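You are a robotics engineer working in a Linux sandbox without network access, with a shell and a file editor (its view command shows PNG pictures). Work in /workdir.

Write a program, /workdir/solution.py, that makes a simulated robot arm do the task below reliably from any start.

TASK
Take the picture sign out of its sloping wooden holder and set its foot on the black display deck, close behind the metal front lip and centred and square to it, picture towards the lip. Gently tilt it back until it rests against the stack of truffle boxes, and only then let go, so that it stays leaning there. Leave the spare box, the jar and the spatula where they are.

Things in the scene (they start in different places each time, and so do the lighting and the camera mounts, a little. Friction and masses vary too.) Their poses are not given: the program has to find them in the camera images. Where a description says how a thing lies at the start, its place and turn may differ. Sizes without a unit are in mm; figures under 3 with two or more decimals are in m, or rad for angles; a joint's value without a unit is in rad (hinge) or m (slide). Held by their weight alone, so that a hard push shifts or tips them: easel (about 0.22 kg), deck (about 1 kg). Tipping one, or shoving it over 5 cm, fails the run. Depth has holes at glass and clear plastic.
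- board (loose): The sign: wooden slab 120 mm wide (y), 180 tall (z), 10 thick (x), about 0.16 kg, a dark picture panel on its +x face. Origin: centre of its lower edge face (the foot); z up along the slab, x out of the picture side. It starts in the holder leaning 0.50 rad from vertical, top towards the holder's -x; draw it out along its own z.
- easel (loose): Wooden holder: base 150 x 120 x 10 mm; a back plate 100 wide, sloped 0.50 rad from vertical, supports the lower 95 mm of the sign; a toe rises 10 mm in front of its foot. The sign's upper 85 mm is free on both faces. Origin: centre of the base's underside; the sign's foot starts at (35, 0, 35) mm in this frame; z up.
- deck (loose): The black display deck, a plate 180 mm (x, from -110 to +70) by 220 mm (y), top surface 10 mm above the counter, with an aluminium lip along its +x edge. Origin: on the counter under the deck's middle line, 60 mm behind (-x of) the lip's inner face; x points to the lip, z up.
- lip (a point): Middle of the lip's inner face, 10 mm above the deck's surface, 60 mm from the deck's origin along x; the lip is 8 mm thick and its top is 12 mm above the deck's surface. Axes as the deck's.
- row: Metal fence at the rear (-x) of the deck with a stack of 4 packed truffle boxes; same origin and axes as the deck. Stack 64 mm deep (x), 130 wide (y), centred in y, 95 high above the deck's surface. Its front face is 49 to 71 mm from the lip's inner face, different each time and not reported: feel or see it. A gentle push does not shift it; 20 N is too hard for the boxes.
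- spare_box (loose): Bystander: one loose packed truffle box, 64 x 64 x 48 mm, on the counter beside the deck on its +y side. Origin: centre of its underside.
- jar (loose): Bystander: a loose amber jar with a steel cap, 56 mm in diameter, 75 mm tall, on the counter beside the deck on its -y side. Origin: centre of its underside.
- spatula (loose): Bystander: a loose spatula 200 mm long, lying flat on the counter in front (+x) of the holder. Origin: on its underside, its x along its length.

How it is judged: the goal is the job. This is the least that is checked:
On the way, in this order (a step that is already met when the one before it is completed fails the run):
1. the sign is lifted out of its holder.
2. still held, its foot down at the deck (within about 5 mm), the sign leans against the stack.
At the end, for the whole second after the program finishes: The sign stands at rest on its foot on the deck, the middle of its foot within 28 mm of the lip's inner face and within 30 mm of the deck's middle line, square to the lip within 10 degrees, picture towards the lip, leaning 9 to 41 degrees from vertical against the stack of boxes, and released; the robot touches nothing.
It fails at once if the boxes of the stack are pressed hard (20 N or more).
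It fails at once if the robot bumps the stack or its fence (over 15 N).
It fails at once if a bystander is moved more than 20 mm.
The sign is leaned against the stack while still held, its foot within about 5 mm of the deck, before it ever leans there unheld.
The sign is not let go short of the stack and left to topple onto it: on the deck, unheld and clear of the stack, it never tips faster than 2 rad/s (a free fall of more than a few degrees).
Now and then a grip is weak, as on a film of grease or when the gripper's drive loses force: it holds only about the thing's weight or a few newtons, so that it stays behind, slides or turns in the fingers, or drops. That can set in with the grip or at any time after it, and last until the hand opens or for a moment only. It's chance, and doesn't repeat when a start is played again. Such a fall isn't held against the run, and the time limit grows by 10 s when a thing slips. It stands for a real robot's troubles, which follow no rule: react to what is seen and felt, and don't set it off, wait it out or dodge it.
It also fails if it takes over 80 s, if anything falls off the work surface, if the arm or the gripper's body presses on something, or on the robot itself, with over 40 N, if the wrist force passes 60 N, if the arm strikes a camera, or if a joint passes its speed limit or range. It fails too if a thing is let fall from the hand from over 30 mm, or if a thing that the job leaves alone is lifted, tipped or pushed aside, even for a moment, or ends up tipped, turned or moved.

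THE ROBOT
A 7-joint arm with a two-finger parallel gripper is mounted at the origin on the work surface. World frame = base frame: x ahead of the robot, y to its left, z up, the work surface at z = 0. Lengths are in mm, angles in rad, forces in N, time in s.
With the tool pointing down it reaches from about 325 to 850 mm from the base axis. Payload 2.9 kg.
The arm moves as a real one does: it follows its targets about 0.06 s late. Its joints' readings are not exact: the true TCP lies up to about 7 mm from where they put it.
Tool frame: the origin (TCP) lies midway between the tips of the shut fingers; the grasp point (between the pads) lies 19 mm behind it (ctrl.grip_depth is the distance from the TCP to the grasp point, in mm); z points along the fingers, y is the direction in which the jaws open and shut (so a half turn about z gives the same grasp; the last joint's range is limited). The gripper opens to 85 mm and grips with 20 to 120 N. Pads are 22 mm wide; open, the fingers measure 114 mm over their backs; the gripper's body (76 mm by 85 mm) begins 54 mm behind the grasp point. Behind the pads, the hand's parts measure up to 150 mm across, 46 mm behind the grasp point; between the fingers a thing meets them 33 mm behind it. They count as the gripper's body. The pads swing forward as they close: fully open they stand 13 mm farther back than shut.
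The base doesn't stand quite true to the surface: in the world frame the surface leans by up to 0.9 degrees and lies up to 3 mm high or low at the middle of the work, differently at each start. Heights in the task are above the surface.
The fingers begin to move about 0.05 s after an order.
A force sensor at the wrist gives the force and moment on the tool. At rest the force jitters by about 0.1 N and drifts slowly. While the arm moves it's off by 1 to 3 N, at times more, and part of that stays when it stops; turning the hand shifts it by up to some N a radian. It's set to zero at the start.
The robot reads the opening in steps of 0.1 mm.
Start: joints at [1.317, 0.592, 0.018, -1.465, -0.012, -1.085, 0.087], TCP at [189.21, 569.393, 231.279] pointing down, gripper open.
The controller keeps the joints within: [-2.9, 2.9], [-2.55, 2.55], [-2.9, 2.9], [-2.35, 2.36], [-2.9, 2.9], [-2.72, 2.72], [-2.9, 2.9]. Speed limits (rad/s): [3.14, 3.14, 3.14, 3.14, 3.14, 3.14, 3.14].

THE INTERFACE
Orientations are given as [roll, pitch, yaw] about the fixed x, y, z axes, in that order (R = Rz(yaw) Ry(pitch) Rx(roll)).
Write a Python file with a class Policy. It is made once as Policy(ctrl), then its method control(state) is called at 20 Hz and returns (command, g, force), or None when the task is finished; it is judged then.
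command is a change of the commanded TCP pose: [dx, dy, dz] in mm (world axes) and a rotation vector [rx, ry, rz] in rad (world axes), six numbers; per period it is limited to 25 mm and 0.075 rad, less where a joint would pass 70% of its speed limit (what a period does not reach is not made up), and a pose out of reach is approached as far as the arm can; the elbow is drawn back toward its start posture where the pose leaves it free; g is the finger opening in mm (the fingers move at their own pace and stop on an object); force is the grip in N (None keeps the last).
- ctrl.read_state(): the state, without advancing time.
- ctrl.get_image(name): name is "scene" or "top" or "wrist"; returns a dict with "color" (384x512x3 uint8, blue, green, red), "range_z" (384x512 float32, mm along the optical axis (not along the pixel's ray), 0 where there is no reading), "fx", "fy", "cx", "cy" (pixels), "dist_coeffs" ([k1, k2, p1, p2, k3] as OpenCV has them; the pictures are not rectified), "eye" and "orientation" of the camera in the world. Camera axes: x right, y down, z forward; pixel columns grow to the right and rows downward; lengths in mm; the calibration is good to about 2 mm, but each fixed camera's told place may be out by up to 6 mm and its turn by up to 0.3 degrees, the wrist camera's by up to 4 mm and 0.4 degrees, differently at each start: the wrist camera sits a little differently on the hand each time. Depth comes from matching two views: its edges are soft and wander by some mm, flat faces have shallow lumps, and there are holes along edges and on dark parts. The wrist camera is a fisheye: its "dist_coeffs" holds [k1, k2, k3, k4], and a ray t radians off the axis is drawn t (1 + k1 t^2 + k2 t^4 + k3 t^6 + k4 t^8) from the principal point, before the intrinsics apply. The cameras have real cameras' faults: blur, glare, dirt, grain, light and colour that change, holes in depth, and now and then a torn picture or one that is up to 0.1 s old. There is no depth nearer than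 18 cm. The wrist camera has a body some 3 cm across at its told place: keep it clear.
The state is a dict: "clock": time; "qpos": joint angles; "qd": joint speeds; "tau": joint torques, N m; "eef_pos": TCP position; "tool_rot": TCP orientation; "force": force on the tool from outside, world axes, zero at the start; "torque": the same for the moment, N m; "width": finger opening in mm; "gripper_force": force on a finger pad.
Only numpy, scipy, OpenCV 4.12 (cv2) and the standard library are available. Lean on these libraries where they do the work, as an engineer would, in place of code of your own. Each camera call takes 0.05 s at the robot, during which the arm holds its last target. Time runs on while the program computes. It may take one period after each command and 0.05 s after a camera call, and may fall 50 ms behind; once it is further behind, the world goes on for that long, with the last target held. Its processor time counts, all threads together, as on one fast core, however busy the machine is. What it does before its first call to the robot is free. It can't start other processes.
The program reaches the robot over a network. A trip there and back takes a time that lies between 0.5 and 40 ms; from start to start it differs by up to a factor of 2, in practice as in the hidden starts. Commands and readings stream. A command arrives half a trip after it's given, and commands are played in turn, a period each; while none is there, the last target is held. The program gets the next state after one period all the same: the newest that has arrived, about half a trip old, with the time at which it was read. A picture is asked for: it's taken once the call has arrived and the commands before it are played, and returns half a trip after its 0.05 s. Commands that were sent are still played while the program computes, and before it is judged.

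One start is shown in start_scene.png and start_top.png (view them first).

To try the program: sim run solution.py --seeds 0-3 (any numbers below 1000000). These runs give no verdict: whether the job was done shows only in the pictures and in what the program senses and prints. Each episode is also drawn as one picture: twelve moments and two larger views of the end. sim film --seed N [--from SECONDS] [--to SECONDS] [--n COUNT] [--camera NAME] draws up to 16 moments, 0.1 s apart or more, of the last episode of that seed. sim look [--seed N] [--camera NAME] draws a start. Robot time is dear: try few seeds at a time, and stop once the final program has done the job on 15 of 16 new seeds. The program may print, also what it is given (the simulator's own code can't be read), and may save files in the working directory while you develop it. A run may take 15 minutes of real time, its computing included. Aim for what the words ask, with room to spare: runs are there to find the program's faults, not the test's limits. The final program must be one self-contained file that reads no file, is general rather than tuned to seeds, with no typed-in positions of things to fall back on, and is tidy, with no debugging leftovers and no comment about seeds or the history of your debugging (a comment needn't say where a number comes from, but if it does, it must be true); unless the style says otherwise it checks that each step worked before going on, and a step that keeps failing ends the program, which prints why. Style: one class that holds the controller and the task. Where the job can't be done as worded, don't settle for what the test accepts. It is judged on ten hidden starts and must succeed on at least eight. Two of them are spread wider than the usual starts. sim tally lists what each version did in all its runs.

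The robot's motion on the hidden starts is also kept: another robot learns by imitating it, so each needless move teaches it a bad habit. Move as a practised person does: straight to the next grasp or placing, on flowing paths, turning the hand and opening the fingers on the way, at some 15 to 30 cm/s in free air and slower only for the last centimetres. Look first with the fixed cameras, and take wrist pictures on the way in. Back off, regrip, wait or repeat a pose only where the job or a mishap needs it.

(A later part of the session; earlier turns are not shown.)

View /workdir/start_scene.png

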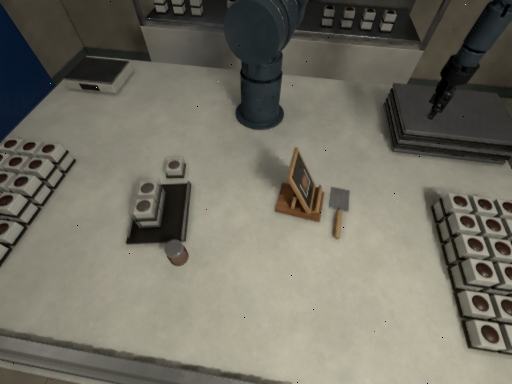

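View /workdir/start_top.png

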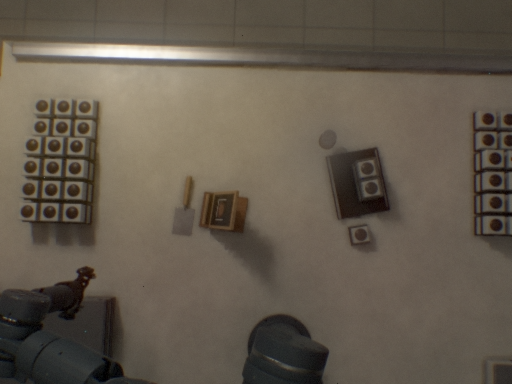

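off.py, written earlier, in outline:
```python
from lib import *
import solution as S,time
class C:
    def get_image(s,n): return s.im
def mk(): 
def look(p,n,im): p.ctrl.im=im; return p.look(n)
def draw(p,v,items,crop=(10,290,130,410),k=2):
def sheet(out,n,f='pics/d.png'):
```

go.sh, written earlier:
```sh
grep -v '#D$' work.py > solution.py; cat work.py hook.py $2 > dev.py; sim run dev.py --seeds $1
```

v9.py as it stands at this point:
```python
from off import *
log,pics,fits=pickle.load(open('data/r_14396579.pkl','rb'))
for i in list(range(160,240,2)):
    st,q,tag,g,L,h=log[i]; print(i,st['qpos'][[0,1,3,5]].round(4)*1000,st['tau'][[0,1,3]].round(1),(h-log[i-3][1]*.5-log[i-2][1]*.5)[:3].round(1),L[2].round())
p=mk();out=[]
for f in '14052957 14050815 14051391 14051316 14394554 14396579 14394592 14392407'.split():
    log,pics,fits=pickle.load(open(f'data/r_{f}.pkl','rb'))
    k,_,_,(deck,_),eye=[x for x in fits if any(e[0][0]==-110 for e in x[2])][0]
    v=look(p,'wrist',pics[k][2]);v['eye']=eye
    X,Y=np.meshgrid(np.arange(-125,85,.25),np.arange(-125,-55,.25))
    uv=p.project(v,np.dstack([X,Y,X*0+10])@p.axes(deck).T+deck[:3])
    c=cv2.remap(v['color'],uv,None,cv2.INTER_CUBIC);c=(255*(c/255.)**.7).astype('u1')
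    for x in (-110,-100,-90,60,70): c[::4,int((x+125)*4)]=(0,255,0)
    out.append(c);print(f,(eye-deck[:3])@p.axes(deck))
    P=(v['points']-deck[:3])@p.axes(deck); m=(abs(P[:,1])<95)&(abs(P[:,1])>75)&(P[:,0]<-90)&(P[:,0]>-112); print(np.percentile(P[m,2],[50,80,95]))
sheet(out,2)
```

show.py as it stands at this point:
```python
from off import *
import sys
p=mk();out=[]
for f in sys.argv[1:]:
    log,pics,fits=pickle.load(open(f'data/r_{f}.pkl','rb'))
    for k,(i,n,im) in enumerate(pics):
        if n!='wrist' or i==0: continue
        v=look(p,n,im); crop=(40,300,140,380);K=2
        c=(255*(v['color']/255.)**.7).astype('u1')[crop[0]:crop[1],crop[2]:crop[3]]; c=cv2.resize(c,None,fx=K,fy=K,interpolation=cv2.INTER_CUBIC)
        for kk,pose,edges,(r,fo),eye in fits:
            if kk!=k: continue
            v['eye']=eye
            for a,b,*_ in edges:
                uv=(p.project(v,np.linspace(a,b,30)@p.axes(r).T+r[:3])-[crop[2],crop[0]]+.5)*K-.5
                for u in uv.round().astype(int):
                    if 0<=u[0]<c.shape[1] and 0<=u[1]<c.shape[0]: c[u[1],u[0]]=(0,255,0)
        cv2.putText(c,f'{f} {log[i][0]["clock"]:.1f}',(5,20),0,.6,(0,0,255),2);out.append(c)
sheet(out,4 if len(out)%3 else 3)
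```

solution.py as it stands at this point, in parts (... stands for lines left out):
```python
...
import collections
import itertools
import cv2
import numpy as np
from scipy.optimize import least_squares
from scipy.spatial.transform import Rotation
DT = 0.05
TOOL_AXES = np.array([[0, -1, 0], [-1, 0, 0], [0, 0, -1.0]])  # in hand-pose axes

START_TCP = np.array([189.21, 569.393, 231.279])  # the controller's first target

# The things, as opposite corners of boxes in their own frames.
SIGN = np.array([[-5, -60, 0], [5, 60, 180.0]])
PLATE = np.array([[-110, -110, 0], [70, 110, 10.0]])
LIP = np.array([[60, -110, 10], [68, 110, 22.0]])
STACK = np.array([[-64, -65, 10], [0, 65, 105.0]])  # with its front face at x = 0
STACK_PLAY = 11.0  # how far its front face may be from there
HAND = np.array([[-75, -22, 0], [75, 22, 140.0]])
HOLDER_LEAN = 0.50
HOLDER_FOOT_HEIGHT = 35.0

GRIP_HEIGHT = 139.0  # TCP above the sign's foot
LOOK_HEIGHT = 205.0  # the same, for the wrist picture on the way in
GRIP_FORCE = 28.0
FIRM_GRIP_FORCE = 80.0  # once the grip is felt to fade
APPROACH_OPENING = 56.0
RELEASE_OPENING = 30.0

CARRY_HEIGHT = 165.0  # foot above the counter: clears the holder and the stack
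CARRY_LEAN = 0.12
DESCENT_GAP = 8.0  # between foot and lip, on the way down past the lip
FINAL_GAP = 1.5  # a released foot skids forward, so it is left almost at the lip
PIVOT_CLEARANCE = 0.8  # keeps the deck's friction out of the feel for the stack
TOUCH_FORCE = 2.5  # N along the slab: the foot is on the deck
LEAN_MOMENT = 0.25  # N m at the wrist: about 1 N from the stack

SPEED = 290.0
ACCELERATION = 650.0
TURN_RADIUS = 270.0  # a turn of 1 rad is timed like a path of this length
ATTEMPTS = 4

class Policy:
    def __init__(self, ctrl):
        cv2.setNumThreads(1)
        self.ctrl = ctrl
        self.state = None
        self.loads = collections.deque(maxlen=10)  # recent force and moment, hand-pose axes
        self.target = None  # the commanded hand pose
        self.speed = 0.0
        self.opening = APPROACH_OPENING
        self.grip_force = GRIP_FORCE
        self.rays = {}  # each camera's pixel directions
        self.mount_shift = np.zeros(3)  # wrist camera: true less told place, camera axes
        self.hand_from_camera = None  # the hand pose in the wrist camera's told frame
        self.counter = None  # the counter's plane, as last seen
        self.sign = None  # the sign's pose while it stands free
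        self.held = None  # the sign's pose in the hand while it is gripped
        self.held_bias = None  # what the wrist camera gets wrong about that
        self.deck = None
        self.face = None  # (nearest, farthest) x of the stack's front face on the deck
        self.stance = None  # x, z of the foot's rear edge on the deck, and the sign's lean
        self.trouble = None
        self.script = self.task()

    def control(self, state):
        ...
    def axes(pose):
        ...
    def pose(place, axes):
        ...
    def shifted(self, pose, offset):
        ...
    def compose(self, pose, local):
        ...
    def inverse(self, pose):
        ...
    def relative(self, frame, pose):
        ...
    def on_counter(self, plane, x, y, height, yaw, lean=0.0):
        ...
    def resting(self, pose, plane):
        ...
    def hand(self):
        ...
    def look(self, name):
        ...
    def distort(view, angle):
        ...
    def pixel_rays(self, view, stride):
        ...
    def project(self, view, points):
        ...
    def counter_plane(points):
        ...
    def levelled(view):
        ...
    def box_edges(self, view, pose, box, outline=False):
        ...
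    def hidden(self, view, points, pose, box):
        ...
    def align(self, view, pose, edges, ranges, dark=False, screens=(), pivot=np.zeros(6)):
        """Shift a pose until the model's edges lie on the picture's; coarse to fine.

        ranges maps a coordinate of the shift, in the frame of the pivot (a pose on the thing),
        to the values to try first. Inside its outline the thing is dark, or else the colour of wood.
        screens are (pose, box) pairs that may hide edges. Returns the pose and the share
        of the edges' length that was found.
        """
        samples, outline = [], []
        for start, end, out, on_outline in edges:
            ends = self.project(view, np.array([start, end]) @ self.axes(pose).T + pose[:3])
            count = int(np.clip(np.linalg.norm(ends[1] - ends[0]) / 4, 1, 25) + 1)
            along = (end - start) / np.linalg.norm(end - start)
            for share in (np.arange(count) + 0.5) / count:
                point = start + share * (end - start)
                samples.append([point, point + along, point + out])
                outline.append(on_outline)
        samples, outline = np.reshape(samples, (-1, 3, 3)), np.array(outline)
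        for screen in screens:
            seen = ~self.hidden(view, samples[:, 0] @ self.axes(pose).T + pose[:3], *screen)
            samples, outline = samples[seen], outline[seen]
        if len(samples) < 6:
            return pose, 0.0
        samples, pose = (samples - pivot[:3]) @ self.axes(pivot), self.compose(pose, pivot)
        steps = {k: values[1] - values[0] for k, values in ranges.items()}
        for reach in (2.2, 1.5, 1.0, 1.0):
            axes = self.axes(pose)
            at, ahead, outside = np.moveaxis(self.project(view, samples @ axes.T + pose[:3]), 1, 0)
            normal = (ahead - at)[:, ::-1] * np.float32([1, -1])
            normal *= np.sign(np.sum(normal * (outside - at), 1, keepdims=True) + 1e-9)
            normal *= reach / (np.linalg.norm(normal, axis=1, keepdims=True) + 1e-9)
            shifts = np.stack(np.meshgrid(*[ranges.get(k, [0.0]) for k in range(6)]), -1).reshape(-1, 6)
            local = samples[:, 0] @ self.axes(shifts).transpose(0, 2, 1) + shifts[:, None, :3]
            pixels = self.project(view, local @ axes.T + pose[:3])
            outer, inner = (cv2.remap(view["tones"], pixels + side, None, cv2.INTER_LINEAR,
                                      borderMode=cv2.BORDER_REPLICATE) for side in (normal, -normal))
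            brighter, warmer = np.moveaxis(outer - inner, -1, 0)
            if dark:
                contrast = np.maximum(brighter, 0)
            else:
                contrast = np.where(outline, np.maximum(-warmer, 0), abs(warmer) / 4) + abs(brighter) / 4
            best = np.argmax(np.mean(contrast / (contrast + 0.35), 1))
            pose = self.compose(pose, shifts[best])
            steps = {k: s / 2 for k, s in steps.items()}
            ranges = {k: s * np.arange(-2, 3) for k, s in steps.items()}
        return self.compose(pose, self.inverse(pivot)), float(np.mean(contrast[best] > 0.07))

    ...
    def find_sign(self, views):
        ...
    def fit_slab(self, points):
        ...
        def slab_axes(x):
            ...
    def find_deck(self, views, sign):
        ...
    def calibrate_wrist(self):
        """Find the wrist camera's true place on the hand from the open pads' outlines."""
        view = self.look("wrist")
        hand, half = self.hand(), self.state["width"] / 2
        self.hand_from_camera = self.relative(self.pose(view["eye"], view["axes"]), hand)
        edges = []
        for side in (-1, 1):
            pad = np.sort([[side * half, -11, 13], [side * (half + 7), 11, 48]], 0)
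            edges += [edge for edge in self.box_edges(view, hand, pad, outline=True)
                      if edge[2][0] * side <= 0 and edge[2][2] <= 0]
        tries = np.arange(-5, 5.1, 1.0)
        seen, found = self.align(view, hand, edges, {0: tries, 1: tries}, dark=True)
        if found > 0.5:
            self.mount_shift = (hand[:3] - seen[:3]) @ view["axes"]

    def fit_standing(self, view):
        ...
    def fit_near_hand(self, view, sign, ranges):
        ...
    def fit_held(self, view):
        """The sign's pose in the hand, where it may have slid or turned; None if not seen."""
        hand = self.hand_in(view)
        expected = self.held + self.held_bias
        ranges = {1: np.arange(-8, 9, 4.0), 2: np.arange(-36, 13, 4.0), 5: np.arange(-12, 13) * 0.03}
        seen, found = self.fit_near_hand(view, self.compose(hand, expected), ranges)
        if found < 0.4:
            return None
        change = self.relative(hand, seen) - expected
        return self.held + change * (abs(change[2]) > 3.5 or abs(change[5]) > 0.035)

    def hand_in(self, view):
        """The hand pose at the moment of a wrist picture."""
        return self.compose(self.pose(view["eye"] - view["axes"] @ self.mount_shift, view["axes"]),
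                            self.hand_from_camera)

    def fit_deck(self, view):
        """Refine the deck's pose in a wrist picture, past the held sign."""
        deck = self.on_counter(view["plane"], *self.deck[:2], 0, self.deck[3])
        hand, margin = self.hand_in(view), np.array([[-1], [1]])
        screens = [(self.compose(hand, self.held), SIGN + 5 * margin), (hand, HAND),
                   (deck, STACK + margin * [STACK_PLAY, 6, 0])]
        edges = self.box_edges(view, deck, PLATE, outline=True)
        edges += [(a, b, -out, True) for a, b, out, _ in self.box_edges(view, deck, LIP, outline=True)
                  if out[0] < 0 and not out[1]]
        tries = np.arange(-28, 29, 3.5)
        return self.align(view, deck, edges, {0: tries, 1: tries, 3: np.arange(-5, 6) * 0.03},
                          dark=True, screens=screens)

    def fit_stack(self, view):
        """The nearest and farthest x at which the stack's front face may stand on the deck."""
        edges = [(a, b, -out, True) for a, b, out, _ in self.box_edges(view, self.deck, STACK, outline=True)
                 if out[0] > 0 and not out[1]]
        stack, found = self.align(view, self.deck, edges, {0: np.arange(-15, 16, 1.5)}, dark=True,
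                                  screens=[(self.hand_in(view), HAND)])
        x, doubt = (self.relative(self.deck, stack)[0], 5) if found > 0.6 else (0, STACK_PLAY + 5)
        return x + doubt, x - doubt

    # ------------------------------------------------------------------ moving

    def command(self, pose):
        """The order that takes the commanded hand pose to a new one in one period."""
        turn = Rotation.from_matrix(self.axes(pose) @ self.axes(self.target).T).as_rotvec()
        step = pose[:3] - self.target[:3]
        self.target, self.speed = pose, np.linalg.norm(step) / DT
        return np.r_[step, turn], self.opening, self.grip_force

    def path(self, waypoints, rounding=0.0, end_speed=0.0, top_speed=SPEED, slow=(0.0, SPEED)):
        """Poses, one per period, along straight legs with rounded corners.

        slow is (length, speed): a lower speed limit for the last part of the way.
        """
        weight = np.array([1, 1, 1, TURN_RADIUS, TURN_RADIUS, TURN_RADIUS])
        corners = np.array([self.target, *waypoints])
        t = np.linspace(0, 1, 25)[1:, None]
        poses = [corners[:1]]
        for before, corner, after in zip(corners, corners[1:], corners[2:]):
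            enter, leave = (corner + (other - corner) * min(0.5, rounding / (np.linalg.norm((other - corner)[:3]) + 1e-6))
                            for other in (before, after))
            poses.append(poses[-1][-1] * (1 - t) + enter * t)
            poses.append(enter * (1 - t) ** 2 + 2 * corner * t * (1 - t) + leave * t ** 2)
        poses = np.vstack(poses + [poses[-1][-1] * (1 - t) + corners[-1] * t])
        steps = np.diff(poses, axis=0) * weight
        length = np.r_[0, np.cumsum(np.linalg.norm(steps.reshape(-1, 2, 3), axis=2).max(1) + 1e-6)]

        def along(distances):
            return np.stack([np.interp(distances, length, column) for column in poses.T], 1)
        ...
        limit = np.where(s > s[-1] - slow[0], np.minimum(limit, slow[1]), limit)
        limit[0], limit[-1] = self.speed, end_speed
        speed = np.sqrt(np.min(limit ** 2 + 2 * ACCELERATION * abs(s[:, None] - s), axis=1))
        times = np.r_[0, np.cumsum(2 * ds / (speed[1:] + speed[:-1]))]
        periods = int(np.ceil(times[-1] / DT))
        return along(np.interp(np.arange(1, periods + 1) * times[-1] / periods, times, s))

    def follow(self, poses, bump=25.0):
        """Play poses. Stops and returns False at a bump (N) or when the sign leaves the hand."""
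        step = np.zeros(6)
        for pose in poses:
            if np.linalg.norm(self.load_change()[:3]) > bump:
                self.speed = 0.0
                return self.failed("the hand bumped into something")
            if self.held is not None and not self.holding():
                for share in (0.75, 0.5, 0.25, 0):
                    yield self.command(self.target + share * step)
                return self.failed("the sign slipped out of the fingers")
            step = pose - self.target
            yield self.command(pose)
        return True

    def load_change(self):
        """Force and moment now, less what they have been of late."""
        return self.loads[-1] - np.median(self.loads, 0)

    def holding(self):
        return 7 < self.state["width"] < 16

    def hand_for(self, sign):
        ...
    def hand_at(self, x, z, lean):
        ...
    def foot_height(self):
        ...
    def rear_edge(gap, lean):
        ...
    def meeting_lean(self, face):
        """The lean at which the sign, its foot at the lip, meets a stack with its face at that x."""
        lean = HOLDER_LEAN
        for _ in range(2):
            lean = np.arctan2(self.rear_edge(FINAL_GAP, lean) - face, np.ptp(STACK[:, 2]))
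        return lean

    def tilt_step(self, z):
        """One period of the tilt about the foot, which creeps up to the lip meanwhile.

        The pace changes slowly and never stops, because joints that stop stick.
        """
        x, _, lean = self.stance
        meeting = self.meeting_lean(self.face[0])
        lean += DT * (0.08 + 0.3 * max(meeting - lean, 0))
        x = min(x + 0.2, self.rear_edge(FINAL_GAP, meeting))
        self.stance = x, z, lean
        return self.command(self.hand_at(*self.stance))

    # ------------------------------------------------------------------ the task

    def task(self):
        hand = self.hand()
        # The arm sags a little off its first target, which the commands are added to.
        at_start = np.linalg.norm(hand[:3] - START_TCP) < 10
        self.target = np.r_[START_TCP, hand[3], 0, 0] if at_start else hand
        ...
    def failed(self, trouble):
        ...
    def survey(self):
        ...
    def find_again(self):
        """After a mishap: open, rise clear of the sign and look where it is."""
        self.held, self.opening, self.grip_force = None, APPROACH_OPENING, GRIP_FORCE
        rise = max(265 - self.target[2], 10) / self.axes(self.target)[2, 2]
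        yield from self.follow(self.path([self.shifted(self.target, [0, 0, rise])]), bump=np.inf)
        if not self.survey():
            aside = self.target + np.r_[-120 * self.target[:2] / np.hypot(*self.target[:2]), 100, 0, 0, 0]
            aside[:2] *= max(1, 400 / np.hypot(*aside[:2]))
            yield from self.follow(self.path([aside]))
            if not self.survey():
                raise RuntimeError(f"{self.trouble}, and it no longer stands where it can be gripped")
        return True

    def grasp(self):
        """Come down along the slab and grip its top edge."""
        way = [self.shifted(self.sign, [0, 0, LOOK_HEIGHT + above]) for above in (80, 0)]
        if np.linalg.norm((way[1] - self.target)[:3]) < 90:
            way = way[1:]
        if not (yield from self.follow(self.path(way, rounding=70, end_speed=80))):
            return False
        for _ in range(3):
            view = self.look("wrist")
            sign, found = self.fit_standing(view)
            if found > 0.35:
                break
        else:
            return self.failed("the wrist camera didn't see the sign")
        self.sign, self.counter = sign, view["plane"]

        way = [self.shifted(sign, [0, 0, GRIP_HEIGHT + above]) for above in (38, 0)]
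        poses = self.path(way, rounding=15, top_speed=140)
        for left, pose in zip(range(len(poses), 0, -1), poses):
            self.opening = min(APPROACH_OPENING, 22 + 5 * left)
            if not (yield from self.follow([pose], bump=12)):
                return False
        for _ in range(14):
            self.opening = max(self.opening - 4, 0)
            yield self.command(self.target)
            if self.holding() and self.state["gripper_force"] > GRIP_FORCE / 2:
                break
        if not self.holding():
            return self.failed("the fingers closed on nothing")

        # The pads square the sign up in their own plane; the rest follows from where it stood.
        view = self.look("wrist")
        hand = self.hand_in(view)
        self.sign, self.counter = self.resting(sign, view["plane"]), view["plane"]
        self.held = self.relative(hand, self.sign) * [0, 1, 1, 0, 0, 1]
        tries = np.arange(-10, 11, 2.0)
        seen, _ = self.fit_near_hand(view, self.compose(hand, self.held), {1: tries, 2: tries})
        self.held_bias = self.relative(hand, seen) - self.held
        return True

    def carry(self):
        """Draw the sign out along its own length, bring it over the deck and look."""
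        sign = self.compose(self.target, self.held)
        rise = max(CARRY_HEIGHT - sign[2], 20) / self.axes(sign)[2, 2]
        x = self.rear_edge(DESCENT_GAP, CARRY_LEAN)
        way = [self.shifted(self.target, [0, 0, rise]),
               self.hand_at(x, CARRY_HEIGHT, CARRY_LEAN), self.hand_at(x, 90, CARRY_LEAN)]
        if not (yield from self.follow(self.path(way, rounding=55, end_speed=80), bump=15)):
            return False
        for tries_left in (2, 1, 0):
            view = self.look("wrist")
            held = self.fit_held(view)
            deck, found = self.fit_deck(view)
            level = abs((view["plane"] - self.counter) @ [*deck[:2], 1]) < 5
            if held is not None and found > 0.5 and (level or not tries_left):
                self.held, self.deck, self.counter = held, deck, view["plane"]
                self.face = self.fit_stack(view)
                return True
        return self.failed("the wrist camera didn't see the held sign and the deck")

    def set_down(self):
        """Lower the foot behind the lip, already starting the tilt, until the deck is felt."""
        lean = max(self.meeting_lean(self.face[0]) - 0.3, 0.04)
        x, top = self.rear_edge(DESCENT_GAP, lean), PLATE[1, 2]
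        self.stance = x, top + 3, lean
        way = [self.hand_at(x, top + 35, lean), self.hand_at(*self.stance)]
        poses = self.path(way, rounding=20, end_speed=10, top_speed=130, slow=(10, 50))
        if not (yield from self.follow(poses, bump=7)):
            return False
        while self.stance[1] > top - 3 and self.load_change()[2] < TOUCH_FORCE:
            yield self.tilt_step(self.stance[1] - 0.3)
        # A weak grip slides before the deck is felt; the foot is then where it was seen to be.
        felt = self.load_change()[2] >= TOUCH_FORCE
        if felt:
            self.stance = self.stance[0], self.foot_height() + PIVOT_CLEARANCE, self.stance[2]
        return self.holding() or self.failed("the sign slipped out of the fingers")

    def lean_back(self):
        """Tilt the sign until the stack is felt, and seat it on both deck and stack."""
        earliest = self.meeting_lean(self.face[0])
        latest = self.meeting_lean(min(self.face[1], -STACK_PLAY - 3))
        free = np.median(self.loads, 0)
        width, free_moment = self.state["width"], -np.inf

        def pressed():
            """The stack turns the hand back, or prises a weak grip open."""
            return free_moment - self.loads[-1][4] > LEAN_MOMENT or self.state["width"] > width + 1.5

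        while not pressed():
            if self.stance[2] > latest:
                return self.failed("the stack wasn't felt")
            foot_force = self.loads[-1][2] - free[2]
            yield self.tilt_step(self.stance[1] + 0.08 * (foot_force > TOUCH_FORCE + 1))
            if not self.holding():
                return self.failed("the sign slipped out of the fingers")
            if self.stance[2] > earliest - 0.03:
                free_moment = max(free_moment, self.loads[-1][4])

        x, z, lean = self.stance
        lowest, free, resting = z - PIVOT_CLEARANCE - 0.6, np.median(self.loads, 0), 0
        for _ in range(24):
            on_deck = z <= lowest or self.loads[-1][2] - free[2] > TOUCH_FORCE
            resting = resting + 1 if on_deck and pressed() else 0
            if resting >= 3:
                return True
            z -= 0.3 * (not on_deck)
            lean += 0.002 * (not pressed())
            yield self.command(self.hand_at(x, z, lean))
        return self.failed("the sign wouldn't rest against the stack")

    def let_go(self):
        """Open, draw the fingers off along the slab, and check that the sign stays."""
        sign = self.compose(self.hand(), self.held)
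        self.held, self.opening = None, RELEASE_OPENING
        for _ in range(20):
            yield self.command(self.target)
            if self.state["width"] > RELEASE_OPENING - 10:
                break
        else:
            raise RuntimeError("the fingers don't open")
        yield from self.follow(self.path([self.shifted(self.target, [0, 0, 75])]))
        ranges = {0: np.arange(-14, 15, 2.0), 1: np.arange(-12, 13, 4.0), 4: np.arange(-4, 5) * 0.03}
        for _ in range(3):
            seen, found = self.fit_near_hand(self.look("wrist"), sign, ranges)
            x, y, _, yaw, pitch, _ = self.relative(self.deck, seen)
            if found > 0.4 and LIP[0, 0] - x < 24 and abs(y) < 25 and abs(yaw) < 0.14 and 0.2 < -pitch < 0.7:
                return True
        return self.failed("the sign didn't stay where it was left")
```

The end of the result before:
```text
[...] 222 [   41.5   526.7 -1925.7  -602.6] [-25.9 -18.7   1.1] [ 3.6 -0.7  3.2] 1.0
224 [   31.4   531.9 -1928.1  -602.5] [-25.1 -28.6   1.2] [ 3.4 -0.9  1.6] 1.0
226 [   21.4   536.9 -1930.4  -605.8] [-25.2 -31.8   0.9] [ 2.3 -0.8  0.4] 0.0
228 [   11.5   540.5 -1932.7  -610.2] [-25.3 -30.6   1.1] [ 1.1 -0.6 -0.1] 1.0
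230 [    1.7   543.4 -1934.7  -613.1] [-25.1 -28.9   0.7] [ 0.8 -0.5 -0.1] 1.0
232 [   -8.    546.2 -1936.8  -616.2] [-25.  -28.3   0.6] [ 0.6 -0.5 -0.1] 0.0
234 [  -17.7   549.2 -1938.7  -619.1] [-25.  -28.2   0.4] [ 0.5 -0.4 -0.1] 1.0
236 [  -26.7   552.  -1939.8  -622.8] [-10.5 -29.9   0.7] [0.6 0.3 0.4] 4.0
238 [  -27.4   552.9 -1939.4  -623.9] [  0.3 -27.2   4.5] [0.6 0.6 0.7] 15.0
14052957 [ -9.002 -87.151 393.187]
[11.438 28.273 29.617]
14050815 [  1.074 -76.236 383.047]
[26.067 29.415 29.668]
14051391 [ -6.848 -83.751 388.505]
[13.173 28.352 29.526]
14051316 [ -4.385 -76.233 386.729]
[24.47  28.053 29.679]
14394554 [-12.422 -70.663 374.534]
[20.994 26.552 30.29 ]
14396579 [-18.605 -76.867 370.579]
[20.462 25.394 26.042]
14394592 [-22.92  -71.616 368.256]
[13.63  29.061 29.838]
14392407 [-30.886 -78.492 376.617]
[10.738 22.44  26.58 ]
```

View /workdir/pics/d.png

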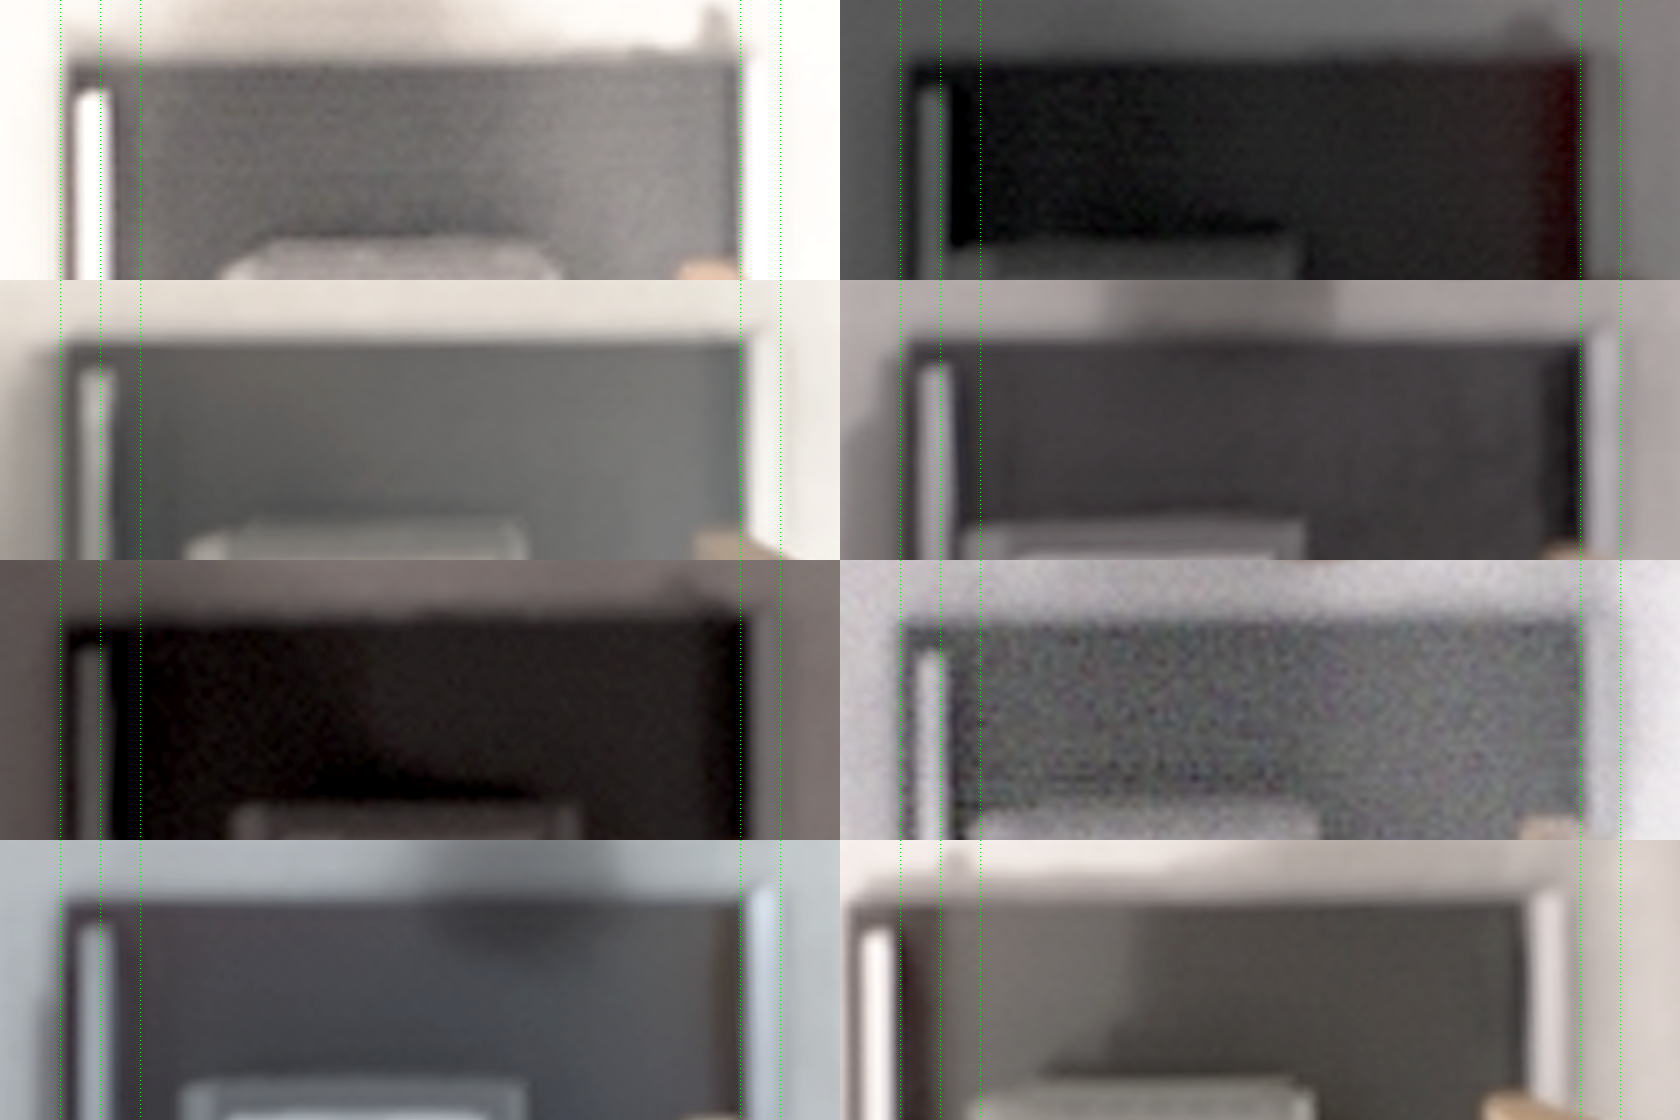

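```bash
cd /workdir; cat > m.py <<'E'
import numpy as np, itertools
def sim(rate0,acc,gi,gp,gf,variant,kick=0,dl=2,hover=.8,err=0,tr=False):
    Kp,Ki,Fr,k=14,63,44,20
    dt=.005; x=4. if variant=='A' else 8.; I=-Fr; c=x; cq=[x]*dl; zd=x; d=0; hist=[zd]*4; trim=0; tt=None; touched=None; F=0; z=x
    Fs=[];Z=[];cp=x;dp=0;dq=[0]*dl; dd=0
    for n in range(90):
        if variant=='A':
            if touched is None: zd-=.3
            tilt=touched is not None
        else:
            tilt=n>=4
            if touched is None: zd-=max(.25,.25*(zd-3.))
        if touched is None and F>2.5: touched=n; zd=z+F/k+hover; hist=[zd]*4; trim+=kick
        if tilt:
            tt=0 if tt is None else tt+.05; dd-=(rate0-acc*tt)*.05
        e=(hist[-2]*.5+hist[-3]*.5)-z if dl==2 else hist[-3]-z
        e=np.clip(e,-3,3)
        trim+=gi*e+gf*max(F-2,0); hist.append(zd)
        cq.append(zd-dd+trim+gp*e); dq.append(dd); c=cq[-dl]; d1=dq[-dl]
        for j in range(10):
            cp+=(c-cp)*.16; dp+=(d1-dp)*.16
            F=k*max(0,-(x+dp)); ee=cp-x
            if F<3: I+=Ki*ee*dt
            t=Kp*ee+I+.55*F
            if abs(t)>Fr: x+=np.sign(t)*(abs(t)-Fr)/(Kp+11*(F>0))*.2
        z=x+dp;F=k*max(0,-z);Fs.append(F);Z.append(z)
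        if tt and tt>2.4:break
    Z=np.array(Z)
    if tr: print(Z.round(1)[::2],np.round(Fs)[::2])
    return max(Fs),Z[-22:].max(),np.sum(Fs[-22:])/22, touched or 99
cases=[(r,a) for r in(-12,-4,0,3,7,12,18) for a in(0,4,8)]
res=[]
for v in 'AB':
  for gi,gp,gf,kick in itertools.product((0,.1,.2,.3),(0,.3,.6),(0,.05,.12),(0,2,4)):
    r=np.array([sim(r,a,gi,gp,gf,v,kick) for r,a in cases]); res.append((r[:,0].max()+8*r[:,1].max()+3*r[:,2].max(),v,gi,gp,gf,kick,r.max(0).round(1),r.mean(0).round(1)))
for v in 'AB':
  for r in sorted([r for r in res if r[1]==v],key=lambda r:r[0])[:8]:print(r[1:])
  print([r[1:] for r in res if r[1]==v][0])
E
python3 m.py
```

```text
('A', 0.2, 0.6, 0.05, 4, array([10. ,  2.5,  0. , 16. ]), array([ 8.2,  1. ,  0. , 16. ]))
('A', 0.1, 0.6, 0.12, 4, array([ 8. ,  2.9,  0. , 16. ]), array([ 8. ,  1.7,  0. , 16. ]))
('A', 0.2, 0.6, 0, 4, array([12.9,  2.4,  0. , 16. ]), array([ 9.5,  1. ,  0. , 16. ]))
('A', 0.1, 0.3, 0.12, 4, array([10.3,  2.9,  0. , 16. ]), array([ 8.5,  1.6,  0. , 16. ]))
('A', 0.2, 0.3, 0, 4, array([15.7,  2.5,  0. , 16. ]), array([10.8,  1. ,  0. , 16. ]))
('A', 0.2, 0.3, 0.05, 4, array([12.9,  2.4,  1.6, 16. ]), array([ 9.6,  1. ,  0.1, 16. ]))
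('A', 0.1, 0.6, 0.05, 4, array([11.7,  3.3,  0. , 16. ]), array([ 9. ,  1.7,  0. , 16. ]))
('A', 0.1, 0.3, 0.05, 4, array([14.6,  3. ,  0. , 16. ]), array([10.5,  1.6,  0. , 16. ]))
('A', 0, 0, 0, 0, array([68.5,  1.1, 68.5, 16. ]), array([38. , -0.8, 27.8, 16. ]))
('B', 0.1, 0.6, 0.05, 2, array([15.3,  4.2,  0.6, 26. ]), array([ 7. ,  3. ,  0. , 24.3]))
('B', 0.1, 0.6, 0.12, 2, array([14.3,  4.6,  0. , 26. ]), array([ 6.9,  3.4,  0. , 24.3]))
('B', 0.2, 0.6, 0.05, 0, array([20.5,  3.6,  1.2, 27. ]), array([ 8.2,  2.1,  0.1, 25. ]))
('B', 0.1, 0.6, 0.05, 0, array([21. ,  3.2,  2.4, 26. ]), array([ 7.4,  1.9,  0.1, 24.3]))
('B', 0.3, 0.6, 0, 0, array([23.9,  3.2,  1.8, 28. ]), array([ 8.7,  1.9,  0.2, 25.1]))
('B', 0.3, 0.6, 0.05, 0, array([19.8,  3.6,  2.4, 28. ]), array([ 8.7,  2.2,  0.3, 25.1]))
('B', 0.1, 0.3, 0.12, 2, array([14.9,  5.2,  0. , 27. ]), array([ 6.5,  3.5,  0. , 21.7]))
('B', 0.1, 0.6, 0.12, 0, array([18. ,  4.7,  0.5, 26. ]), array([ 7.3,  2.2,  0. , 24.3]))
('B', 0, 0, 0, 0, array([63. ,  1.5, 54.5, 24. ]), array([23.4, -0.2, 18.1, 20.4]))
```

```bash
cd /workdir; python3 - <<'E'
s=open('work.py').read()
def rep(a,b):
    global s
    assert s.count(a)==1,(a,s.count(a)); s=s.replace(a,b)
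def cut(a,b,new):
    global s
    i=s.index(a);j=s.index(b,i) if b else len(s); s=s[:i]+new+s[j:]
rep("STACK = np","FENCE = np.array([[-100.5, -102, 10], [-93, 102, 30.0]])  # as the wrist camera shows it\nSTACK = np")
rep("GRIP_HEIGHT = 139.0","GRIP_HEIGHT = 140.0")
rep("GRIP_FORCE = 28.0","GRIP_FORCE = 21.0  # ample for the sign, which yields in the pads before a knock gets hard")
rep("FINAL_GAP = 1.5","FINAL_GAP = 2.0")
rep("LEAN_MOMENT = 0.25","LEAN_MOMENT = 0.28")
rep("LEAN_MOMENT =","DECK_STIFFNESS = 20.0  # N/mm, between hand and deck through the sign\nLEAN_MOMENT =")
rep("        self.speed = 0.0\n        self.opening","        self.speed = 0.0\n        self.wanted = collections.deque(maxlen=3)  # the latest poses asked of servo()\n        self.trim = np.zeros(6)  # what servo() adds to them\n        self.opening")
rep("        self.trouble = None\n","        self.deck_top = None  # z of the deck's surface, as felt\n        self.free_load = None  # force and moment with the held sign touching nothing\n        self.trouble = None\n")
# align: also return the score
rep("Returns the pose and the share\n        of the edges' length that was found.","Returns the pose, the share of\n        the edges' length that was found, and how sharp they are on average.")
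rep("return pose, 0.0","return pose, 0.0, 0.0")
rep('''            best = np.argmax(np.mean(contrast / (contrast + 0.35), 1))
''','''            sharpness = np.mean(contrast / (contrast + 0.35), 1)
            best = sharpness.argmax()
''')
rep("float(np.mean(contrast[best] > 0.07))","np.mean(contrast[best] > 0.07), sharpness[best]")
for v in("seen, found = self.align","stack, found = self.align","sign, found = self.fit_standing","deck, found = self.fit_deck"):
    rep(v,v.replace("found =","found, _ ="))
cut("        ranges = {1: np.arange(-8, 9, 4.0), 2: np.arange(-36","    def hand_in",'''        sign, sideways = self.compose(hand, expected), np.arange(-2, 3, 2.0)
        _, found, sharpness = self.fit_near_hand(view, sign, {1: sideways, 2: sideways / 2, 5: sideways / 200})
        moved, moved_found, moved_sharpness = self.fit_near_hand(
            view, sign, {1: 2 * sideways, 2: np.arange(-36, 13, 3.0), 5: np.arange(-14, 15) * 0.03})
        print('   held change', (self.relative(hand, moved) - expected).round(3), found, sharpness, moved_found, moved_sharpness)#D
        if moved_sharpness > 1.1 * sharpness and moved_found > 0.4:
            return self.relative(hand, moved) - self.held_bias
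        return self.held if found > 0.4 else None

''')
cut("        edges += [(a, b, -out, True) for a, b, out, _ in self.box_edges(view, deck, LIP","        tries = np.arange(-28",'''        # The metal strips' tops are lighter than the plate; the lip's edge counts double.
        for strip, side in ((LIP, 0), (LIP, 0), (FENCE, 0), (FENCE, 1)):
            start, end = ([strip[side, 0], y, strip[1, 2]] for y in strip[:, 1])
            edges.append((np.array(start), np.array(end), np.array([1 - 2 * side, 0, 0]), True))
''')
rep("tries = np.arange(-28, 29, 3.5)\n        return self.align(view, deck, edges, {0: tries, 1: tries, 3: np.arange(-5, 6) * 0.03},\n                          dark=True, screens=screens)",
"ranges = {0: np.arange(-25, 26, 2.5), 1: np.arange(-20, 21, 4.0), 3: np.arange(-5, 6) * 0.03}\n        return self.align(view, deck, edges, ranges, dark=True, screens=screens)")
cut("    def command(","    def path(",'''    def command(self, pose):
        """The order that takes the commanded hand pose to a new one, within a period's limits."""
        step = pose - self.target
        step /= max(1, np.linalg.norm(step[:3]) / 20, np.linalg.norm(step[3:]) / 0.065)
        turn = Rotation.from_matrix(self.axes(self.target + step) @ self.axes(self.target).T).as_rotvec()
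        self.target, self.speed = self.target + step, np.linalg.norm(step[:3]) / DT
        return np.r_[step[:3], turn], self.opening, self.grip_force

    def servo(self, pose):
        """The order for a slow, exact move: corrects for joints that stick when they reverse."""
        self.wanted.append(pose)
        due = np.mean(list(self.wanted)[:2], 0)  # what the arm should have reached by now
        limit = np.repeat([2.5, 0.008], 3)
        error = np.clip(due - self.hand(), -limit, limit)
        self.trim = np.clip(self.trim + 0.16 * error, -3 * limit, 3 * limit)
        return self.command(pose + self.trim + 0.35 * error)

    def start_servo(self):
        self.wanted.extend([self.target] * 3)
        self.trim = np.zeros(6)

''')
cut("    def follow(","    def load_change",'''    def follow(self, poses, bump=25.0):
        """Play poses. Stops and returns False at a bump (N) or when the sign leaves the hand."""
        for pose in poses:
            step = pose - self.target
            heading = step[:3] @ self.axes(pose) / (np.linalg.norm(step[:3]) + 1e-6)
            if -self.load_change()[:3] @ heading > bump:
                yield self.command(self.hand())
                self.speed = 0.0
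                return self.failed("the hand bumped into something")
            if self.held is not None and not self.holding():
                for share in (0.75, 0.5, 0.25):
                    yield self.command(self.target + share * step)
                return self.failed("the sign slipped out of the fingers")
            yield self.command(pose)
        return True

''')
cut("    def tilt_step(","    # ------------------------------------------------------------------ the task","")
rep("        self.stance = None  # x, z of the foot's rear edge on the deck, and the sign's lean","        self.stance = None  # x of the foot's rear edge on the deck, and the sign's lean")
rep("        yield from self.follow(self.path([self.shifted(self.target, [0, 0, rise])]), bump=np.inf)","        yield from self.follow(self.path([self.shifted(self.target, [0, 0, rise])]))")
rep('''        for _ in range(14):
            self.opening = max(self.opening - 4, 0)
            yield self.command(self.target)
''','''        self.start_servo()
        for _ in range(14):
            self.opening = max(self.opening - 4, 0)
            yield self.servo(way[-1])
''')
rep("poses = self.path(way, rounding=15, top_speed=140)","poses = self.path(way, rounding=15, top_speed=130, slow=(8, 45))")
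rep('''        tries = np.arange(-10, 11, 2.0)
        seen, _ = self.fit_near_hand(view, self.compose(hand, self.held), {1: tries, 2: tries})
''','''        ranges = {1: np.arange(-1, 2.0), 2: np.arange(-8, 9, 2.0)}
        seen, _, _ = self.fit_near_hand(view, self.compose(hand, self.held), ranges)
''')
rep('''        sign = self.compose(self.target, self.held)
        rise =''','''        sign = self.compose(self.hand(), self.held)
        rise =''')
rep("way = [self.shifted(self.target, [0, 0, rise]),","way = [self.shifted(self.hand(), [0.03 * rise, 0, rise]),  # easing off the back plate")
cut("    def set_down(",None,'''    def set_down(self):
        """Lower the foot behind the lip until the deck is felt."""
        lean = max(self.meeting_lean(self.face[0]) - 0.24, 0.08)
        x, top = self.rear_edge(DESCENT_GAP, lean), PLATE[1, 2]
        self.stance, z = (x, lean), top + 2.5
        way = [self.hand_at(x, top + 40, lean), self.hand_at(x, z, lean)]
        poses = self.path(way, rounding=20, end_speed=10, top_speed=130, slow=(16, 50))
        if not (yield from self.follow(poses, bump=7)):
            return False
        while z > top - 4 and self.load_change()[2] < TOUCH_FORCE:
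            z -= 0.35
            yield self.command(self.hand_at(x, z, lean))
        self.free_load, force = np.median(self.loads, 0), self.load_change()[2]
        # A weak grip slides before the deck is felt; the foot then stands where the hand has put it.
        self.deck_top = self.foot_height() + max(force, 0) / DECK_STIFFNESS
        print('   touch', z, self.deck_top, self.load_change().round(1), np.round(self.face, 1))#D
        return self.holding() or self.failed("the sign slipped out of the fingers")

    def lean_back(self):
        """Tilt the sign about its foot, which creeps up to the lip, until the stack is felt."""
        earliest = self.meeting_lean(self.face[0])
        latest = self.meeting_lean(min(self.face[1], -STACK_PLAY - 3))
        (x, lean), width = self.stance, self.state["width"]
        free_moment = self.free_load[4]

        def pressed(moment):
            """The stack turns the hand back, or prises a weak grip open."""
            return moment - self.loads[-1][4] > LEAN_MOMENT or self.state["width"] > width + 1.5

        self.target_foot = self.hand_at(x, self.deck_top + PIVOT_CLEARANCE, lean)
        self.wanted.extend([self.target_foot] * 3)
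        self.trim = np.array([0, 0, 2.0, 0, 0, 0])  # takes the hand's push off the foot at once
        pace = 0.0
        while True:
            pace = min(pace + 0.04, 0.08 + 0.35 * max(earliest - lean, 0))
            lean += pace * DT
            x = min(x + 0.25, self.rear_edge(FINAL_GAP, earliest))
            self.trim[2] += 0.04 * max(self.loads[-1][2] - self.free_load[2] - 4, 0)
            yield self.servo(self.hand_at(x, self.deck_top + PIVOT_CLEARANCE, lean))
            # The moment of the weights grows slowly with the lean; the stack's comes at once.
            free_moment += np.clip(self.loads[-1][4] - free_moment, 0, 2 * pace * DT)
            moment = max(min(free_moment, np.median(self.loads, 0)[4]), free_moment - 0.6)
            if not self.holding():
                return self.failed("the sign slipped out of the fingers")
            if lean > earliest - 0.02 and pressed(moment):
                break
            if lean > latest:
                return self.failed("the stack wasn't felt")
        print('   stack', earliest, self.relative(self.deck, self.compose(self.hand(), self.held)).round(3), self.foot_height() - self.deck_top)#D

        resting = 0
        for period in range(1, 30):
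            lean += 0.0015 * (not pressed(moment))
            yield self.servo(self.hand_at(x, self.deck_top + max(PIVOT_CLEARANCE - 0.25 * period, 0), lean))
            resting += pressed(moment) and self.foot_height() < self.deck_top + 1
            if resting >= 4:
                print('   seated', period, self.foot_height() - self.deck_top, (self.loads[-1] - self.free_load).round(1), moment - self.loads[-1][4])#D
                return True
        return self.failed("the sign wouldn't rest against the stack")

    def let_go(self):
        """Open, draw the fingers off along the slab, and check that the sign stays."""
        hand = self.hand()
        sign = self.compose(hand, self.held)
        self.held, self.opening = None, RELEASE_OPENING
        for _ in range(20):
            yield self.command(self.target)
            if self.state["width"] > RELEASE_OPENING - 10:
                break
        else:
            raise RuntimeError("the fingers don't open")
        yield from self.follow(self.path([self.shifted(hand, [0, 0, 75])]))
        tries = np.arange(-20, 21, 2.0)
        for _ in range(3):
            seen, found, _ = self.fit_near_hand(self.look("wrist"), sign, {0: tries, 1: tries})
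            shift = self.relative(sign, seen)
            print('   end', shift.round(1), found)#D
            if found > 0.4 and abs(shift[0]) < 10 and abs(shift[1]) < 18:
                return True
        return self.failed("the sign didn't stay where it was left")
''')
rep('''        self.target_foot = self.hand_at(x, self.deck_top + PIVOT_CLEARANCE, lean)
        self.wanted.extend([self.target_foot] * 3)
        self.trim = np.array([0, 0, 2.0, 0, 0, 0])  # takes''','''        self.start_servo(self.hand_at(x, self.deck_top + PIVOT_CLEARANCE, lean))
        self.trim[2] = 2.0  # takes''')
rep("    def start_servo(self):\n        self.wanted.extend([self.target] * 3)","    def start_servo(self, pose):\n        self.wanted.extend([pose] * 3)")
rep("self.start_servo()","self.start_servo(way[-1])")
open('work.py','w').write(s)
E
sed -i 's/(r,fo),eye/(r,fo,*_),eye/' show.py
grep -v '#D$' work.py > solution.py
cat > v10.py <<'E'
from off import *
for f in '14052957 14050815 14051391 14051316 14394554 14396579 14394592 14392407'.split():
    p=mk();log,pics,fits=pickle.load(open(f'data/r_{f}.pkl','rb'))
    p.state=log[0][0];p.ctrl.im=[im for i,n,im in pics if n=='wrist'][0];p.calibrate_wrist()
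    k,d0,_,(deck,_),eye=[x for x in fits if any(e[0][0]==-110 for e in x[2])][0]
    v=look(p,'wrist',pics[k][2]);p.deck=d0;p.held=np.array([0,0,-138,0,0,0.]);t=time.process_time()
    d,fo,sh=p.fit_deck(v);t=time.process_time()-t;p.deck=d;print(f,p.relative(deck,d),fo,sh,p.fit_stack(v),t)
E
OMP_NUM_THREADS=1 python3 v10.py && bash go.sh 4-7
```

```text
14052957 [-0.096 -0.076 -0.    -0.004  0.     0.   ] 0.9294117647058824 0.49205366 (np.float64(14.375), np.float64(4.375)) 0.03416485300000005
14050815 [ 0.417 -0.348 -0.    -0.004 -0.    -0.   ] 1.0 0.54204994 (np.float64(-6.25), np.float64(-16.25)) 0.035892383999999944
14051391 [ 0.272  0.084 -0.    -0.004  0.     0.   ] 0.9310344827586207 0.49373785 (np.float64(8.562499999999886), np.float64(-1.4375000000001137)) 0.03264363300000006
14051316 [ 0.344  0.274 -0.    -0.004 -0.     0.   ] 0.9302325581395349 0.52411586 (np.float64(-3.4375), np.float64(-13.4375)) 0.026960929999999994
14394554 [ 0.415 -0.371  0.    -0.007  0.    -0.   ] 0.9204545454545454 0.5765457 (np.float64(16.81249999999997), np.float64(6.812499999999972)) 0.027759681000000036
14396579 [ 0.122 -0.188 -0.    -0.008  0.    -0.   ] 0.9325842696629213 0.50689554 (np.float64(-3.6249999999998295), np.float64(-13.62499999999983)) 0.03226135200000002
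14394592 [ 0.241 -0.349  0.    -0.007  0.     0.   ] 0.9333333333333333 0.5662128 (np.float64(3.874999999999922), np.float64(-6.125000000000078)) 0.03705073400000003
14392407 [-14.18   -0.029  -0.      0.      0.     -0.   ] 0.9213483146067416 0.51811 (np.float64(6.875), np.float64(-3.125)) 0.02634735999999993
seed 4: ran (15.01 s)
  peaks (forces smoothed over 0.04 s; joint_speed as a share of its limit): {'wrist_N': 11.35, 'joint_speed': 0.29}
  printed:
       sign [568.535 -84.9    34.442   1.278  -0.492   0.002] [ 2.049  2.611 -5.169 -0.014  0.002 -0.011] 0.7326732673267327
       grip [   1.488   -1.207 -137.787    0.004    0.001   -0.004] [-1.4 -0.  -1.2 -0.2  0.3 -0. ]
       bias [-0.    -1.371  1.005 -0.     0.     0.   ] 0.25505286
       held change [-0.    -0.001 -0.375 -0.     0.     0.   ] 0.7377049180327869 0.35562903 0.7377049180327869 0.35532776
       deck [538.058 231.647  -0.509   1.224   0.001   0.001] [ 0.564  8.105 -4.758  0.038 -0.005 -0.009] 0.9302325581395349 2.004593769411483
       touch 8.300000000000004 9.017541559393443 [ 0.7  1.5  6.   0.3 -0.2  0. ] [ 6.9 -3.1]
       stack 0.41619374699411626 [53.787 -0.049 12.257 -0.001 -0.462  0.   ] 1.0105019784840348
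       seated 14 -0.6349208754882643 [ 3.3  2.3 12.3  0.8 -1.1  0.1] 1.4143970958888903
       end [ 7.7  2.2 -0.  -0.   0.   0. ] 0.6296296296296297
    Done: the sign leans against the stack.
    data/r_14631923.pkl
seed 5: ran (12.96 s)
  peaks (forces smoothed over 0.04 s; joint_speed as a share of its limit): {'wrist_N': 23.02, 'joint_speed': 0.19}
  printed:
       sign [530.818 383.745  35.221   1.192  -0.512  -0.001] [-2.037  9.637 -3.798  0.019 -0.002 -0.008] 0.66
       grip [   0.726   -0.277 -137.893    0.001   -0.002   -0.001] [ 6.6  1.5  6.8  0.3 -1.7  0.1]
       bias [ 0.    -0.753 -2.249  0.     0.    -0.   ] 0.2548577
       held change [ 0.     0.599  1.125 -0.     0.     0.004] 0.7894736842105263 0.37006903 0.7894736842105263 0.36931825
       deck [ 482.519 -246.637   -8.134    1.36    -0.008   -0.003] [ 3.773  3.719 -4.662 -0.022  0.004 -0.007] 0.9313725490196079 -1.0851049027237243
       touch 10.050000000000002 10.647551509918015 [ 0.6  0.1  3.5 -0.  -0.1  0. ] [16.8  6.8]
       stack 0.3222857394883671 [53.689  0.07  13.406  0.    -0.372  0.   ] 0.939598588331803
       seated 4 0.656141112245546 [ 1.7 -0.4  0.5  0.  -0.3  0.1] 0.7056674480930368
       end [-2.  -1.2  0.   0.   0.   0. ] 0.46296296296296297
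    Done: the sign leans against the stack.
    data/r_14629573.pkl
seed 6: ran (14.82 s)
  peaks (forces smoothed over 0.04 s; joint_speed as a share of its limit): {'wrist_N': 14.86, 'joint_speed': 0.29}
  printed:
       sign [521.799 -83.846  38.214   1.407  -0.498   0.007] [-5.591  1.589 -0.163  0.021  0.    -0.005] 0.5686274509803921
       grip [   1.263   -0.25  -139.005    0.003   -0.      -0.001] [-1.4 -2.2 -2.5 -0.2  0.4 -0. ]
       bias [ 0.    -1.625  0.252  0.     0.     0.   ] 0.18430148
       held change [-0.    -2.287 -1.48  -0.     0.    -0.011] 0.639344262295082 0.2545476 0.6229508196721312 0.2539434
       deck [485.12  275.179   6.037   1.427  -0.005   0.004] [ 1.435 10.521  2.02   0.041 -0.006 -0.006] 0.9310344827586207 2.5802479931722986
       touch 8.650000000000004 8.701060186260017 [ 0.4 -1.   4.2  0.1 -0.1 -0. ] [ -3.6 -13.6]
       stack 0.5079703320259634 [53.976  1.    12.356 -0.    -0.566  0.002] 0.9733551409558654
       seated 6 0.7795814914173125 [13.3 -0.6 12.2 -0.1 -1.8  0. ] 2.1062628793469633
       end [ 0. -2.  0.  0.  0.  0.] 0.4
       end [ 0.  -2.3  0.   0.   0.   0. ] 0.43636363636363634
    Done: the sign leans against the stack.
    data/r_14632351.pkl
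seed 7: ran (13.11 s)
  peaks (forces smoothed over 0.04 s; joint_speed as a share of its limit): {'wrist_N': 14.46, 'joint_speed': 0.22}
  printed:
       sign [544.082 396.462  42.539   1.755  -0.507  -0.017] [-1.881  6.378 -2.407  0.04   0.004 -0.006] 0.8269230769230769
       grip [   0.618   -0.176 -138.595    0.004    0.      -0.002] [ 4.8 -0.1  6.1  0.3 -1.4 -0. ]
       bias [ 0.    -0.627 -1.249  0.     0.    -0.   ] 0.240631
       held change [-0.    -0.593 -0.373  0.     0.    -0.004] 0.8275862068965517 0.3640321 0.8275862068965517 0.36383173
       deck [ 519.577 -182.099    1.173    1.315   -0.009   -0.007] [ 4.15   3.653 -1.463  0.019  0.005 -0.003] 0.9326923076923077 -0.17660038694984515
       touch 8.650000000000004 9.601990720029434 [ 0.7 -0.2  2.7  0.1 -0.3 -0. ] [ 3.9 -6.1]
       stack 0.44323785224367795 [53.689  0.05  12.936  0.001 -0.501 -0.   ] 0.9317327162433529
       seated 5 0.8279652948696707 [ 5.3 -0.6  3.1 -0.1 -0.8  0.2] 1.1118764266263022
       end [-0.5 -0.8 -0.   0.   0.   0. ] 0.625
    Done: the sign leans against the stack.
    data/r_14630228.pkl
seed 4 drawn, picture: /workdir/pics/film_23_4.png
seed 5 drawn, picture: /workdir/pics/film_23_5.png
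seed 6 drawn, picture: /workdir/pics/film_23_6.png
seed 7 drawn, picture: /workdir/pics/film_23_7.png
4 run
```

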